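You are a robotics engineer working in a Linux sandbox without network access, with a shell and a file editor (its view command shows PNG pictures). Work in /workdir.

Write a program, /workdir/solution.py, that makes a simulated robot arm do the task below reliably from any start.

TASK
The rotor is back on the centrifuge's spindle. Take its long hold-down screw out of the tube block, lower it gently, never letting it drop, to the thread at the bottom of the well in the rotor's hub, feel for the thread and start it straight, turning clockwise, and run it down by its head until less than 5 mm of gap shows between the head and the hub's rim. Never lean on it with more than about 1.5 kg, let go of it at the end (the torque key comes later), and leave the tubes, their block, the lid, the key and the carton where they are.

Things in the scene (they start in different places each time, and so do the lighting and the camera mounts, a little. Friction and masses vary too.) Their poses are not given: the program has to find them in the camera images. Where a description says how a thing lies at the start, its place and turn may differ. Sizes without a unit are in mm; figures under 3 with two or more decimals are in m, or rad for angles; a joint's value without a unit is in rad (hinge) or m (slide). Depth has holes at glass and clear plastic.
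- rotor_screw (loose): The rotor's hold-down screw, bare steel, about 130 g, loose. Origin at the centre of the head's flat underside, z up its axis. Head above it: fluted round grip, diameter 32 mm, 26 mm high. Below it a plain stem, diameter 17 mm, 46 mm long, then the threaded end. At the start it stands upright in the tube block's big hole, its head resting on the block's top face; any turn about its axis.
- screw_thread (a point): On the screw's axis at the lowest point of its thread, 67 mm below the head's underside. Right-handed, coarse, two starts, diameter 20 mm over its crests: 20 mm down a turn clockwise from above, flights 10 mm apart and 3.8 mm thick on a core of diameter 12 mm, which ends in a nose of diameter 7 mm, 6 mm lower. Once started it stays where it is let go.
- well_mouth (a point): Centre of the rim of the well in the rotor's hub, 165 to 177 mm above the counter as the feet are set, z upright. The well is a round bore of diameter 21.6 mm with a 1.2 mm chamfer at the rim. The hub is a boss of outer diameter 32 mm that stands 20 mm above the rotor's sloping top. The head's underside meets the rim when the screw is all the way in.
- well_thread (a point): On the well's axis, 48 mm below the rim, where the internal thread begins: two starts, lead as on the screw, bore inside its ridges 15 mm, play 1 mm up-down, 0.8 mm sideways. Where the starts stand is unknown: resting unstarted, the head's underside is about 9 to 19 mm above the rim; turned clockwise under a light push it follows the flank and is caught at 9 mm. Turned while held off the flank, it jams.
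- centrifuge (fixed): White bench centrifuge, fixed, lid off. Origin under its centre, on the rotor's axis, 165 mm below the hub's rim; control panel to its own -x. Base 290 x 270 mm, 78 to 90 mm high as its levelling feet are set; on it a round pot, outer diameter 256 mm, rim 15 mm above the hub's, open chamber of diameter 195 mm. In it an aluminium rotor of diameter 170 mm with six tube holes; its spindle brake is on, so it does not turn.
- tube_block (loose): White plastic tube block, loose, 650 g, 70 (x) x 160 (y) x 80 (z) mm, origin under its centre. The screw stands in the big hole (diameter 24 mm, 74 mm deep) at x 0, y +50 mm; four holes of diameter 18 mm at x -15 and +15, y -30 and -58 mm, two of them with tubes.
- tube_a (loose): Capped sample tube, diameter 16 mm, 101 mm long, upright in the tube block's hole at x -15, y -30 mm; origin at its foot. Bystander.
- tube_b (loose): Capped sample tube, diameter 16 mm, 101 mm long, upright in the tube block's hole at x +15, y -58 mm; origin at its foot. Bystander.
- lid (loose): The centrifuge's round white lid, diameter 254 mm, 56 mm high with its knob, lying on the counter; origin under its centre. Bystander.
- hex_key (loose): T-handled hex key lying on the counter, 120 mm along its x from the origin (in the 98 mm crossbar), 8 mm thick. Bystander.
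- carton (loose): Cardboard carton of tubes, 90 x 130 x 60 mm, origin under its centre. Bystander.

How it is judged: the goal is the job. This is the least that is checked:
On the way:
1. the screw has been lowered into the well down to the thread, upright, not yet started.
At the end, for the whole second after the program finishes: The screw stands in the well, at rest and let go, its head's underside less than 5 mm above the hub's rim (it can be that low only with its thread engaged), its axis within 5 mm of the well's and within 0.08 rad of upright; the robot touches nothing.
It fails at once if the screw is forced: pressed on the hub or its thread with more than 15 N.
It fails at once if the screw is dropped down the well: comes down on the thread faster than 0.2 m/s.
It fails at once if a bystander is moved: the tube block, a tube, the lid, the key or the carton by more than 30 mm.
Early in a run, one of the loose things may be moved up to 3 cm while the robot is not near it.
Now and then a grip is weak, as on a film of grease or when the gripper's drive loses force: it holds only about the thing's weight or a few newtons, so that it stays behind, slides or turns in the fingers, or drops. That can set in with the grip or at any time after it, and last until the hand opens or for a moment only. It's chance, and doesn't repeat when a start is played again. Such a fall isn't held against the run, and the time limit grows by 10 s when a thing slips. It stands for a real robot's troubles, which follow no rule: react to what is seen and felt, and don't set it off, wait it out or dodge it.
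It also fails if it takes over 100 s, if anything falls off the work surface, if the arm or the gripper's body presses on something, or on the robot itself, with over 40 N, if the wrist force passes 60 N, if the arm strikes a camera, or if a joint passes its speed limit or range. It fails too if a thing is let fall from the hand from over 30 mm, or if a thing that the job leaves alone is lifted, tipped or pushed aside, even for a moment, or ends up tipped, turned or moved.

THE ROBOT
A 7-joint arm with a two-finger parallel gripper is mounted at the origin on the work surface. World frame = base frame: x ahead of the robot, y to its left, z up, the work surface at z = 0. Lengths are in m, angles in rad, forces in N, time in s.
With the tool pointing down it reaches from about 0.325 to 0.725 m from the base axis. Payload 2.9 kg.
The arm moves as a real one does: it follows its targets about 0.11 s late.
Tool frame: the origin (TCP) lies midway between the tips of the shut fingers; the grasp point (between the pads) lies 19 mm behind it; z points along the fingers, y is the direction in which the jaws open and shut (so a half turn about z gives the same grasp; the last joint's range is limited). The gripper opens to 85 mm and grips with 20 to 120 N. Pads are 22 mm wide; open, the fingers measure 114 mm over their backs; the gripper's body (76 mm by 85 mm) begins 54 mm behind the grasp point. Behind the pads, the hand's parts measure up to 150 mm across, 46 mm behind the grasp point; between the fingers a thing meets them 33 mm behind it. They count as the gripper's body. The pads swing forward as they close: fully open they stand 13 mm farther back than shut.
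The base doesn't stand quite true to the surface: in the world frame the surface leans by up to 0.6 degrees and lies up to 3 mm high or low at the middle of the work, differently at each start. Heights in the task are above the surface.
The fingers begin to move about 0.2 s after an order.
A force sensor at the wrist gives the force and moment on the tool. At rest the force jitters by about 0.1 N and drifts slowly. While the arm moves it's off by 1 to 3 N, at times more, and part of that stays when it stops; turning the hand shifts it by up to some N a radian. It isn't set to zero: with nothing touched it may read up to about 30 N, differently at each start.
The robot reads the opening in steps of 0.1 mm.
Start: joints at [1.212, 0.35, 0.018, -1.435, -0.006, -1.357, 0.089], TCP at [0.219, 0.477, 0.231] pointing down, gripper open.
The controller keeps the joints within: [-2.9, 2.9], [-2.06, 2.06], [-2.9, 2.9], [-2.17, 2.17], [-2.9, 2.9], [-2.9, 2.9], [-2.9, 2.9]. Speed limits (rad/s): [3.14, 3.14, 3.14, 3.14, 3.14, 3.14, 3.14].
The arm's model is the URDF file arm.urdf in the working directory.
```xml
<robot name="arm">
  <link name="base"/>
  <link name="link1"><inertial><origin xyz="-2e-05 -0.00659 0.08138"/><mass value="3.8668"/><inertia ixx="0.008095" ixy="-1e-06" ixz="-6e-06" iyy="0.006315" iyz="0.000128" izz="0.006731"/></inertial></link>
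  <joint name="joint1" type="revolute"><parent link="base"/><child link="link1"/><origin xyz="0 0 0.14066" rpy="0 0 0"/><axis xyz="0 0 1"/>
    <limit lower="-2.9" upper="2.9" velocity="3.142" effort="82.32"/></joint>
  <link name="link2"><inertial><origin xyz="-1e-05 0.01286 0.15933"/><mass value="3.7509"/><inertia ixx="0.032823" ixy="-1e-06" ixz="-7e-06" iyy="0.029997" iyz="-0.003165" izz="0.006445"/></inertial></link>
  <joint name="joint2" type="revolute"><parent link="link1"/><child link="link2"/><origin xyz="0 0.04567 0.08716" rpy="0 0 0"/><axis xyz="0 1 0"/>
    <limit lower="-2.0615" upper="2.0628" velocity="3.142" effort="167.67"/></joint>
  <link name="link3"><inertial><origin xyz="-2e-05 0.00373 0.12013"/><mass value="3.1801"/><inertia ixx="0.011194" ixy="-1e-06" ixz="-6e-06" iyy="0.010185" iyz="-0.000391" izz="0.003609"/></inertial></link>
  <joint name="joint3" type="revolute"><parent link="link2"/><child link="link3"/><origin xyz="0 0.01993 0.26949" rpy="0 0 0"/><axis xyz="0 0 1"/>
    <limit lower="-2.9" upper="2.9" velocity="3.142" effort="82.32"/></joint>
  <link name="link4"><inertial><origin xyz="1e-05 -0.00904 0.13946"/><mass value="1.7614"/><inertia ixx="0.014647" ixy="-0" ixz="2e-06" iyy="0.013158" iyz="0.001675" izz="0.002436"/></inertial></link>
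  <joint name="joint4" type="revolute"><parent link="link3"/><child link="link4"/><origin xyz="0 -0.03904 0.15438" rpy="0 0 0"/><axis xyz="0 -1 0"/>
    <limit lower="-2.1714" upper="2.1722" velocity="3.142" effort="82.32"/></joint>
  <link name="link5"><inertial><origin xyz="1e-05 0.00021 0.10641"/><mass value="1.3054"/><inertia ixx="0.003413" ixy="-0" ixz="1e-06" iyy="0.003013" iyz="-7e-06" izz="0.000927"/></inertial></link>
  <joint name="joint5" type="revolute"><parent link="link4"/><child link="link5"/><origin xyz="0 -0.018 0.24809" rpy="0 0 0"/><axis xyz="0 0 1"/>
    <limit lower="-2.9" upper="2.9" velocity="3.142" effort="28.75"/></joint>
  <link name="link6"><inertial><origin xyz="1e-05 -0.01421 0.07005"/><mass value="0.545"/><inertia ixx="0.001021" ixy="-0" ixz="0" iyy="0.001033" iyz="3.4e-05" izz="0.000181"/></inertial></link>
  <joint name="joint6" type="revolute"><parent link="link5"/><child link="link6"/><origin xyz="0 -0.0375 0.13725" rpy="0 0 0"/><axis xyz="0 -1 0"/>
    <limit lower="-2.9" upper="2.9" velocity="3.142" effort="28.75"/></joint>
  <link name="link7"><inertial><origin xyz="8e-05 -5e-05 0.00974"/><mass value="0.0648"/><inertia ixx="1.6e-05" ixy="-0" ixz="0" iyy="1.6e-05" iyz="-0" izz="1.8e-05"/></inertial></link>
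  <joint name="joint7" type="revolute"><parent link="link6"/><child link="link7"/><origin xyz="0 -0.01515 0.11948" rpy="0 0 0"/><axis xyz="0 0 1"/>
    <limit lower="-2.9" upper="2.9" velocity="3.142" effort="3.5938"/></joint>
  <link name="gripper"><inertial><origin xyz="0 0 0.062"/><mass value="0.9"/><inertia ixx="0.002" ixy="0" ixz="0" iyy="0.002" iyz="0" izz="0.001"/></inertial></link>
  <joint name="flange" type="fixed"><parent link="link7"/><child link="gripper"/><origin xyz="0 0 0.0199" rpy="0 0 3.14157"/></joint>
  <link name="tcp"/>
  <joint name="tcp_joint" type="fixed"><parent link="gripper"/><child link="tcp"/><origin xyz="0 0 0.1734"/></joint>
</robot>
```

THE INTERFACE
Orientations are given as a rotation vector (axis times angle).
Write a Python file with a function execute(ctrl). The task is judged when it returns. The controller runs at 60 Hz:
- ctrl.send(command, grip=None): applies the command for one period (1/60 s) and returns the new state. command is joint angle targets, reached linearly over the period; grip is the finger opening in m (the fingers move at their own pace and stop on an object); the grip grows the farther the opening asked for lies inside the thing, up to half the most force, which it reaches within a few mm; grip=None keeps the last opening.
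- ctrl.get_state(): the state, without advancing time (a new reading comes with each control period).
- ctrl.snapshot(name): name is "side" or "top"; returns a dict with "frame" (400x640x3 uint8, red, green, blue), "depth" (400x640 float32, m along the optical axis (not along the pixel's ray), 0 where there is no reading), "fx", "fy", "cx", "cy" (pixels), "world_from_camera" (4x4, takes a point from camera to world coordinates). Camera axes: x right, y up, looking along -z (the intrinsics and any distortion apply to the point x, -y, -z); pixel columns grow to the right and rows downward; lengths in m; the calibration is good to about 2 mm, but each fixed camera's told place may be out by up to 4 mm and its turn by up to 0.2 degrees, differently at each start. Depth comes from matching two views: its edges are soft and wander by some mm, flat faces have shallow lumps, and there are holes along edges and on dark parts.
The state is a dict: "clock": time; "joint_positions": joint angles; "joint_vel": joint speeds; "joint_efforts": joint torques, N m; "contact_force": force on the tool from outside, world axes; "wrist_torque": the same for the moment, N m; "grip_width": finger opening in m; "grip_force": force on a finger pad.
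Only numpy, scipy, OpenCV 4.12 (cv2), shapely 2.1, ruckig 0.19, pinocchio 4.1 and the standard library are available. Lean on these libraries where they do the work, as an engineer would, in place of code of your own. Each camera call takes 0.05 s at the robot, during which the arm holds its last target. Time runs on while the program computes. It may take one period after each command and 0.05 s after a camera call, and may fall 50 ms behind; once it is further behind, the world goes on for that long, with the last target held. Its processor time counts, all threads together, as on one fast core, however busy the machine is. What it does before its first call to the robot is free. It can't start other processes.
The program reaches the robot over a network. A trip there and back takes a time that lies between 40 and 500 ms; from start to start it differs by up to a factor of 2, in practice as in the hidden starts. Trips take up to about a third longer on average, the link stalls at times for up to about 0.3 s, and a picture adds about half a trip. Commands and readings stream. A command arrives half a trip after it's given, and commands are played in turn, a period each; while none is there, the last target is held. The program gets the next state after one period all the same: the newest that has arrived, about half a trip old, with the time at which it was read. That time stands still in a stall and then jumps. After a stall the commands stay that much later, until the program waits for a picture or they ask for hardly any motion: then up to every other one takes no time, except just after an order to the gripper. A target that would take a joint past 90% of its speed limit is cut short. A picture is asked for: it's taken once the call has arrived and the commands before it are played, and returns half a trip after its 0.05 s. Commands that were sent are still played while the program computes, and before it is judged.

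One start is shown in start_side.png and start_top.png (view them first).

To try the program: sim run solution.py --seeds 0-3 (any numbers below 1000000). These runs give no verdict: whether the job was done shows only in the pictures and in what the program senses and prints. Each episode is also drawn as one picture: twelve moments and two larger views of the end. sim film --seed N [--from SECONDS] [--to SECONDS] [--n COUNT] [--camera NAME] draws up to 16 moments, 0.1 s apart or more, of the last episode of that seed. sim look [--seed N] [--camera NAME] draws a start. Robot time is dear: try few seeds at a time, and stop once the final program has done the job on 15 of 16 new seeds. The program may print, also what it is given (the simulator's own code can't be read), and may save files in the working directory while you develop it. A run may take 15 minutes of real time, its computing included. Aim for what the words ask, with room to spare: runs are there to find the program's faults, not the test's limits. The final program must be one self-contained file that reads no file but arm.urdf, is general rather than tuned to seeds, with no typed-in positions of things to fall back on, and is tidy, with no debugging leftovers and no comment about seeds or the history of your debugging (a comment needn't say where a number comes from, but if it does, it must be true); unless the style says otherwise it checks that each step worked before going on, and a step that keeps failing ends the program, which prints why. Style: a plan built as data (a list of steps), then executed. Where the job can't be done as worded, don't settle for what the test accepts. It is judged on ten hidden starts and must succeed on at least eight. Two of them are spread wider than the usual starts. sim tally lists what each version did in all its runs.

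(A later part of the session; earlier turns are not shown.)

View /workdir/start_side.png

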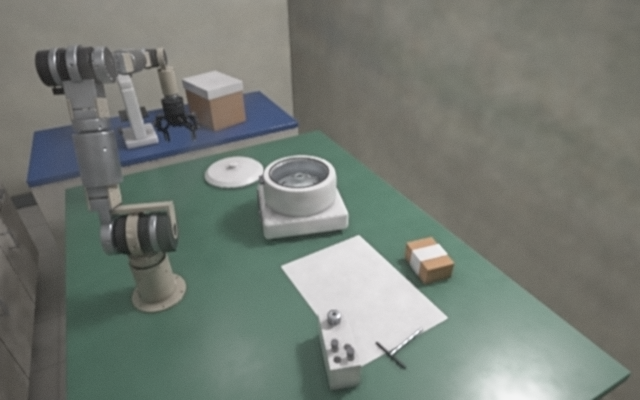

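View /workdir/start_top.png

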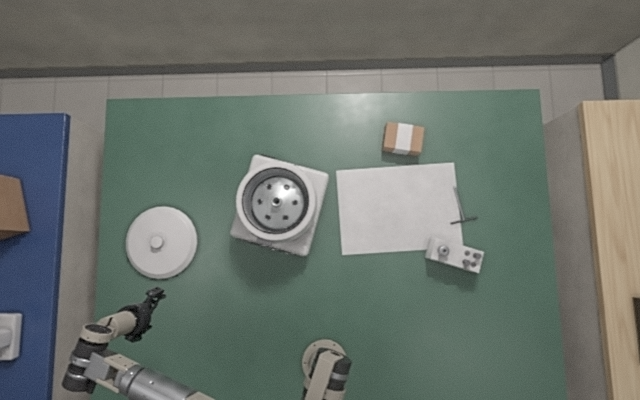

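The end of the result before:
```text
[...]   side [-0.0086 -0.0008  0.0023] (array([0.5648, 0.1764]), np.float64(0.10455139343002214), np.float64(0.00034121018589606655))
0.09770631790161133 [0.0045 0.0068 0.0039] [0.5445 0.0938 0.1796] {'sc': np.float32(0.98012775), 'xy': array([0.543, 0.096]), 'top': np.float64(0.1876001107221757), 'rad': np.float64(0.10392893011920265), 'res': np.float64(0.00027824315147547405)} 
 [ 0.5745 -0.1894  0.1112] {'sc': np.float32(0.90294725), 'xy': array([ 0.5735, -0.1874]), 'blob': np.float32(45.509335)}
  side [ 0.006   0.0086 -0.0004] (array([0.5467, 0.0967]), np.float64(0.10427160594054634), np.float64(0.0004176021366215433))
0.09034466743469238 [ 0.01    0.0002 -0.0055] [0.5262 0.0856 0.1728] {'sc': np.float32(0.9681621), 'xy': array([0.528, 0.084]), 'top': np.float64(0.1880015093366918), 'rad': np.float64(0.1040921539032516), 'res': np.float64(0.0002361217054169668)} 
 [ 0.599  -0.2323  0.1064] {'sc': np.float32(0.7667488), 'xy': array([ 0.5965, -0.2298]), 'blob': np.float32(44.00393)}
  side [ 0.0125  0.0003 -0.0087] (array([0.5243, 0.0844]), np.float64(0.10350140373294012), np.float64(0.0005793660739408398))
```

```bash
cd /workdir; cat > lib.py <<'E'
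import pinocchio as pin, pickle, os, time
DT=1/60
class Arm:
    def __init__(self,ctrl):
        self.ctrl=ctrl; self.m=pin.buildModelFromUrdf('arm.urdf'); self.d=self.m.createData(); self.fid=self.m.getFrameId('tcp')
        self.s=ctrl.get_state(); self.q=np.array(self.s['joint_positions']); self.log=[]; self.tag=''; self.g=0.085
        self.p=self.fk(self.q)[0]; self.up=np.array([0,0,1.])
    def fk(self,q):
        pin.framesForwardKinematics(self.m,self.d,np.asarray(q)); M=self.d.oMf[self.fid]; return M.translation.copy(),M.rotation.copy()
    def ik(self,p,q7,q,it=2):
        q=q.copy(); q[6]=q7; free=[0,1,3,4,5]; q[2]=0
        for _ in range(it):
            J=pin.computeFrameJacobian(self.m,self.d,q,self.fid,pin.LOCAL_WORLD_ALIGNED)
            x,R=self.fk(q)
            e=np.r_[p-x,np.cross(R[:,2],-self.up)[:2]]
            q[free]+=np.linalg.solve(J[:5,free],e)
        return q
    def send(self,q,g=None):
        self.q=q
        if g is not None:self.g=g
        self.s=self.ctrl.send(q,self.g); self.log.append((self.tag,q.copy(),self.g,dict(self.s)))
    def go(self,p,q7=None,g=None):
        self.p=np.array(p,float); self.send(self.ik(self.p,self.q[6] if q7 is None else q7,self.q),g)
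    def wait(self,t,g=None):
        for _ in range(int(t/DT)): self.send(self.q,g)
    def jmove(self,p,q7,T,g=None):
        q0=self.q.copy(); qs=q0.copy(); qs[0]+=np.arctan2(p[1],p[0])-np.arctan2(self.p[1],self.p[0]);q1=self.ik(np.array(p),q7,qs,20); n=int(T/DT)
        for i in range(1,n+1):
            u=i/n; self.send(q0+(q1-q0)*(10*u**3-15*u**4+6*u**5),g)
        self.p=np.array(p,float)
    def line(self,p,T,q7=None,g=None,smooth=True):
        p0=self.p.copy(); a0=self.q[6]; q7=a0 if q7 is None else q7; n=int(T/DT)
        for i in range(1,n+1):
            u=i/n
            if smooth:u=10*u**3-15*u**4+6*u**5
            self.go(p0+(np.array(p)-p0)*u,a0+(q7-a0)*u,g)
    def F(self,n=1): return np.mean([l[3]['contact_force'] for l in self.log[-n:]],0)
    def guard(self,d,v,dist,lim):
        d=np.array(d,float);f0=self.F(10)
        for i in range(int(dist/v/DT)):
            self.go(self.p+d*v*DT)
            if -(self.F(2)-f0)@d>lim: return True
        return False
E
cat > e1.py <<'E'
def execute(ctrl):
    a=Arm(ctrl); shots=[ctrl.snapshot('top') for _ in range(2)]
    v=View(shots);pl=fit_counter(v);hub,i=find_hub(v,pl);s,j=find_screw(v,pl)
    print(hub,s,pl)
    try:
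        a.line(a.p+[0,0,0.06],1,g=0.012)
        a.tag='go';a.jmove(hub+[0,0,0.05],0,2.0);a.wait(1)
        for ax in range(3):
            d=np.eye(3)[ax]*0.005; a.tag=f'tri{ax}'
            a.line(a.p+d,1.2,smooth=False);a.line(a.p-2*d,2.4,smooth=False);a.line(a.p+d,1.2,smooth=False);a.wait(.4)
        a.tag='rot';a.line(a.p,1.5,q7=-2.7);a.wait(.3);a.line(a.p,4,q7=2.7,smooth=False);a.wait(.3);a.line(a.p,1.5,q7=0)
        a.tag='down';a.line(hub+[0,0,0.012],1);a.wait(.6)
        a.tag='touch';a.guard([0,0,-1],0.004,0.025,8);a.wait(.6);z=a.p[2];a.line(a.p+[0,0,0.008],2,smooth=False);a.wait(.3)
        a.tag='open';a.wait(1,g=0.056);a.line([hub[0],hub[1],z-0.008],1);a.wait(.5)
        for q7 in(0,1.57):
            a.tag='turn';a.line(a.p,1,q7=q7,g=0.056);a.wait(.6)
            a.tag=f'pinch{q7}';f0=a.F(10)
            while a.g>0.030 and np.linalg.norm((a.F(2)-f0)[:2])<8: a.send(a.q,a.g-0.008*DT)
            a.wait(.8);a.wait(.6,g=0.056)
        a.line(a.p+[0,0,0.05],1)
    finally:
        pickle.dump(dict(log=a.log,hub=hub),open(f'data/e1_{hub[0]:.3f}.pkl','wb'))
E
cat > build.sh <<'E'
(sed '/^if __name__/,$d' vis.py; cat lib.py $1) > run_$1
E
sh build.sh e1.py; sim run run_e1.py --seeds 0-1
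```

```bash
python3 -c "import matplotlib; print(matplotlib.__version__)"; python3 -c "import mujoco"
```

```text
seed 0: ran (53.14 s, 0.13 s of it while the program computed)
  peaks (forces smoothed over 0.04 s; joint_speed as a share of its limit): {'wrist_N': 14.94, 'joint_speed': 0.92}
  printed:
    [0.57600138 0.09274246 0.17027029] [ 0.54169914 -0.27881976  0.11071282] [0.00093965 0.00594015 0.00586004]
seed 1: ran (53.68 s, 0.14 s of it while the program computed)
  peaks (forces smoothed over 0.04 s; joint_speed as a share of its limit): {'wrist_N': 12.01, 'joint_speed': 0.92}
  printed:
    [0.5582841  0.17951613 0.16874765] [ 0.51315482 -0.30510837  0.11060419] [-0.01017663  0.00184323  0.01038877]
seed 0 drawn, picture: /workdir/pics/film_6_0.png
seed 1 drawn, picture: /workdir/pics/film_6_1.png
2 run
```

```text
Traceback (most recent call last):
  File "<string>", line 1, in <module>
    import matplotlib; print(matplotlib.__version__)
    ^^^^^^^^^^^^^^^^^
ModuleNotFoundError: No module named 'matplotlib'
```

```bash
cd /workdir; cat > plot.py <<'E'
import numpy as np,cv2,pickle,pinocchio as pin
m=pin.buildModelFromUrdf('arm.urdf');d=m.createData();fid=m.getFrameId('tcp')
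def fk(q):
    pin.framesForwardKinematics(m,d,np.asarray(q));return d.oMf[fid].translation.copy()
def load(f):
    o=pickle.load(open(f,'rb'));L=o['log']
    o['tag']=np.array([l[0] for l in L]);o['qc']=np.array([l[1] for l in L]);o['g']=np.array([l[2] for l in L])
    for k,n in(('t','clock'),('q','joint_positions'),('F','contact_force'),('M','wrist_torque'),('w','grip_width'),('gf','grip_force'),('e','joint_efforts')):o[k]=np.array([l[3][n] for l in L])
    o['pc']=np.array([fk(q) for q in o['qc']]);o['p']=np.array([fk(q) for q in o['q']]);return o
C=[(0,0,220),(0,160,0),(220,0,0),(0,160,220),(200,0,200),(160,160,0),(0,0,0)]
def plot(t,panels,tags=None,W=1700,H=200,out='pics/p.png'):
    ims=[]
    for name,Y in panels:
        Y=np.asarray(Y,float).reshape(len(t),-1);im=np.full((H,W,3),255,np.uint8);lo,hi=np.nanmin(Y),np.nanmax(Y);hi+=1e-9
        X=(60+(t-t[0])/(t[-1]-t[0])*(W-70)).astype(int);yy=lambda y:(H-12-(y-lo)/(hi-lo)*(H-28))
        st=10**np.floor(np.log10((hi-lo)/2.5));st*=(1 if (hi-lo)/st<8 else 2 if (hi-lo)/st<15 else 5)
        for y in np.arange(np.ceil(lo/st)*st,hi,st):
            cv2.line(im,(60,int(yy(y))),(W,int(yy(y))),(225,)*3);cv2.putText(im,f'{round(y,6):g}',(2,int(yy(y))+4),0,.4,(0,0,0))
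        for s in np.arange(np.ceil(t[0]),t[-1],1 if t[-1]-t[0]<45 else 2):
            x=int(np.interp(s,t,X));cv2.line(im,(x,0),(x,H),(235,)*3);cv2.putText(im,f'{s:g}',(x,H-2),0,.35,(0,0,0))
        if tags is not None:
            for i in np.nonzero(tags[1:]!=tags[:-1])[0]:
                cv2.line(im,(X[i],0),(X[i],H),(150,)*3)
                if not ims:cv2.putText(im,tags[i+1],(X[i],26+12*(i%3)),0,.4,(0,0,0))
        for k in range(Y.shape[1]):cv2.polylines(im,[np.c_[X,yy(Y[:,k])].astype(np.int32)],False,C[k],1,cv2.LINE_AA)
        cv2.putText(im,name,(62,12),0,.45,(0,0,0));im[-1]=0;ims.append(im)
    if out:cv2.imwrite(out,np.vstack(ims))
    return np.vstack(ims)
E
cat > a1.py <<'E'
from plot import *
import glob
for n,f in enumerate(sorted(glob.glob('data/e1_*'))):
    o=load(f);k=np.arange(len(o['t']))>200;t=np.arange(len(k))/60
    i0=np.nonzero(o['tag']=='tri0')[0][0]
    h=o['hub']
    plot(t[k],[('xy cmd, meas',np.c_[o['pc'][:,:2]-h[:2],o['p'][:,:2]-h[:2]][k]*1e3),('z',(np.c_[o['pc'][:,2],o['p'][:,2]]-h[2])[k]*1e3),('p-pc',np.clip((o['p']-np.roll(o['pc'],14,0))[k]*1e3,-4,4)),('q-qc',np.clip((o['q']-np.roll(o['qc'],14,0))[k]*1e3,-8,8)),('F',(o['F']-o['F'][i0])[k]),('M',(o['M']-o['M'][i0])[k]),('w',np.c_[o['g']*1e3,o['w']*1e3,o['gf']][k]),('lag',(t-o['t'])[k])],o['tag'][k],out=f'pics/p{n}.png')
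E
python3 a1.py
```

View /workdir/pics/p0.png

View /workdir/pics/p1.png

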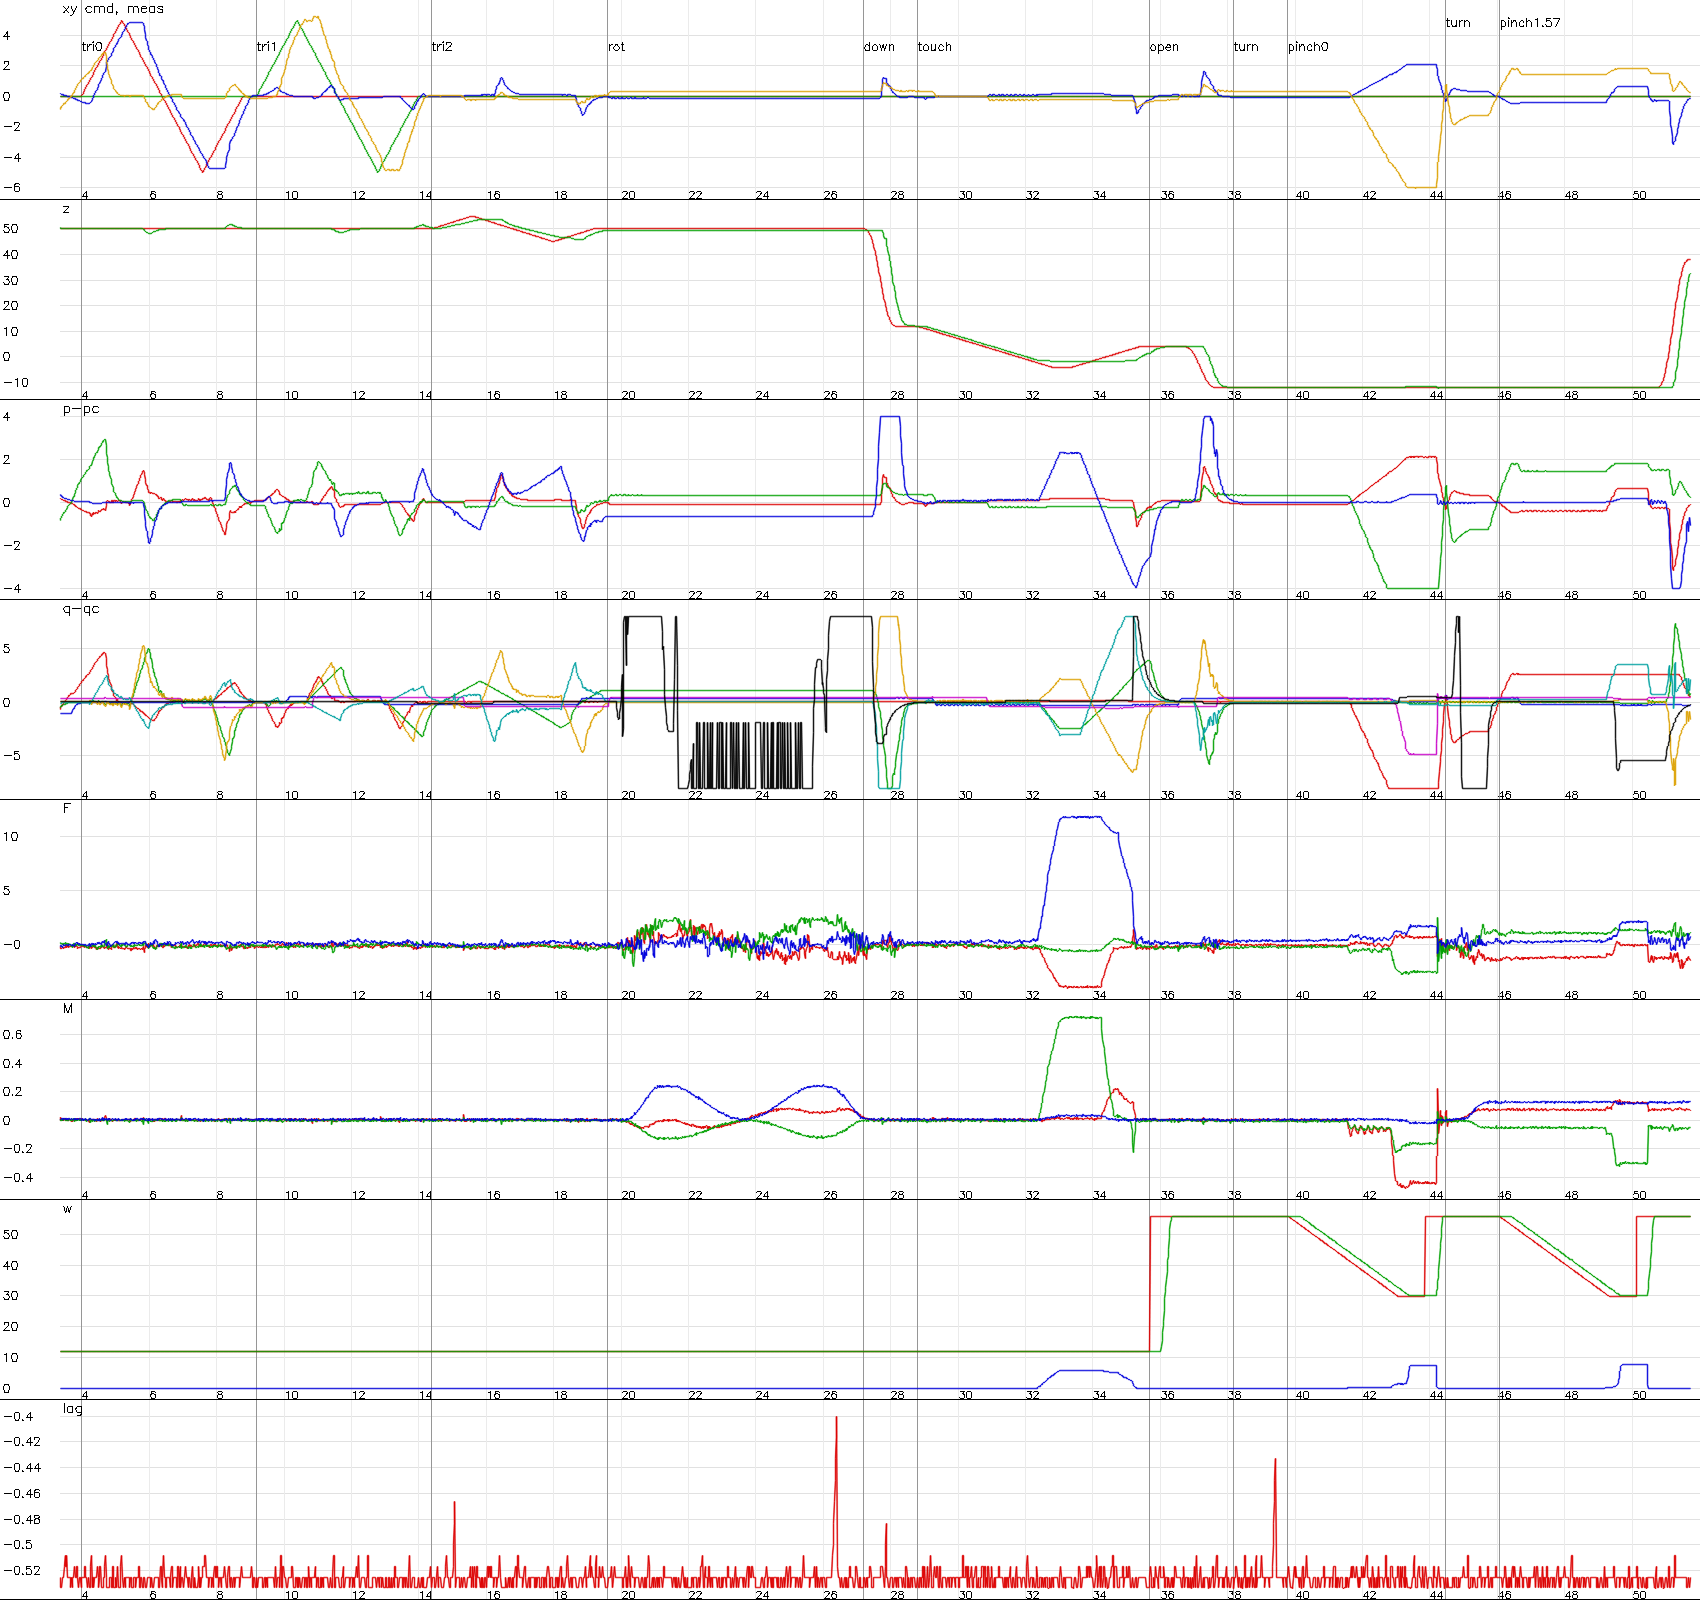

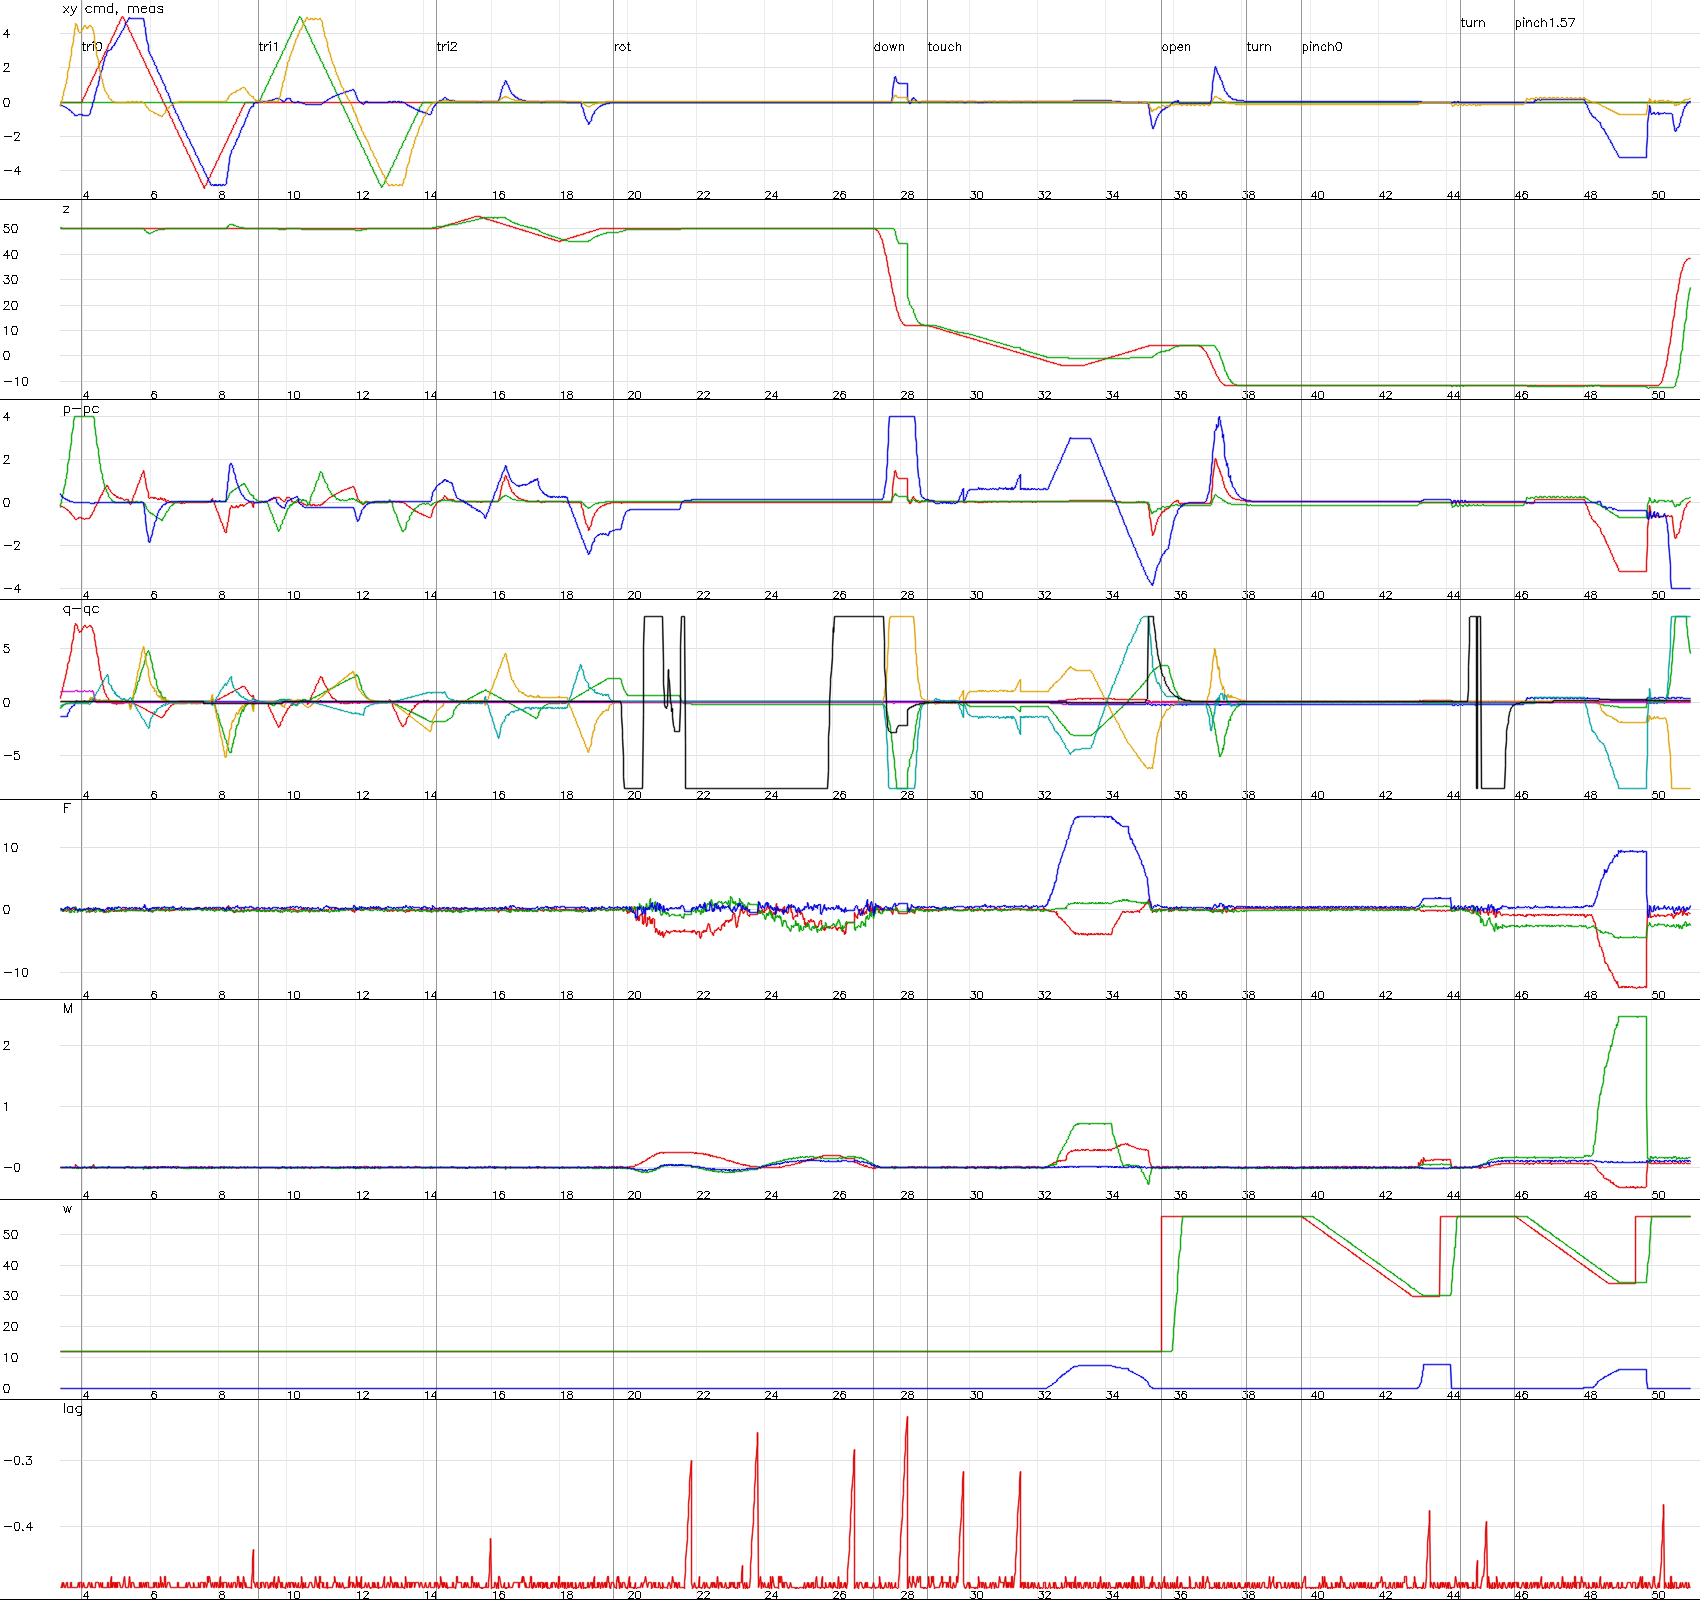

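```bash
cd /workdir; cat > a2.py <<'E'
from plot import *
import glob
f=sorted(glob.glob('data/e1_*'))[0]
o=load(f);t=np.arange(len(o['t']))/60
e=(o['q']-np.roll(o['qc'],14,0))*1e3
ims=[]
for a,b in((2.6,20),(28,51)):
  k=(t>a)&(t<b);P=[]
  for j in(0,1,3,5,2,4):
    ef=o['e'][k,j];ef=ef-np.median(ef)
    P.append((f'j{j+1} err mrad(red), effort(green), qc(blue)',np.c_[np.clip(e[k,j],-12,12),np.clip(ef*(1 if j<4 else 3),-15,15),np.clip((o['qc'][k,j]-np.median(o['qc'][k,j]))*1e3,-15,15)]))
  ims.append(plot(t[k],P,o['tag'][k],W=1100,H=240,out=None))
cv2.imwrite('pics/p0.png',np.hstack(ims))
E
python3 a2.py
```

View /workdir/pics/p0.png

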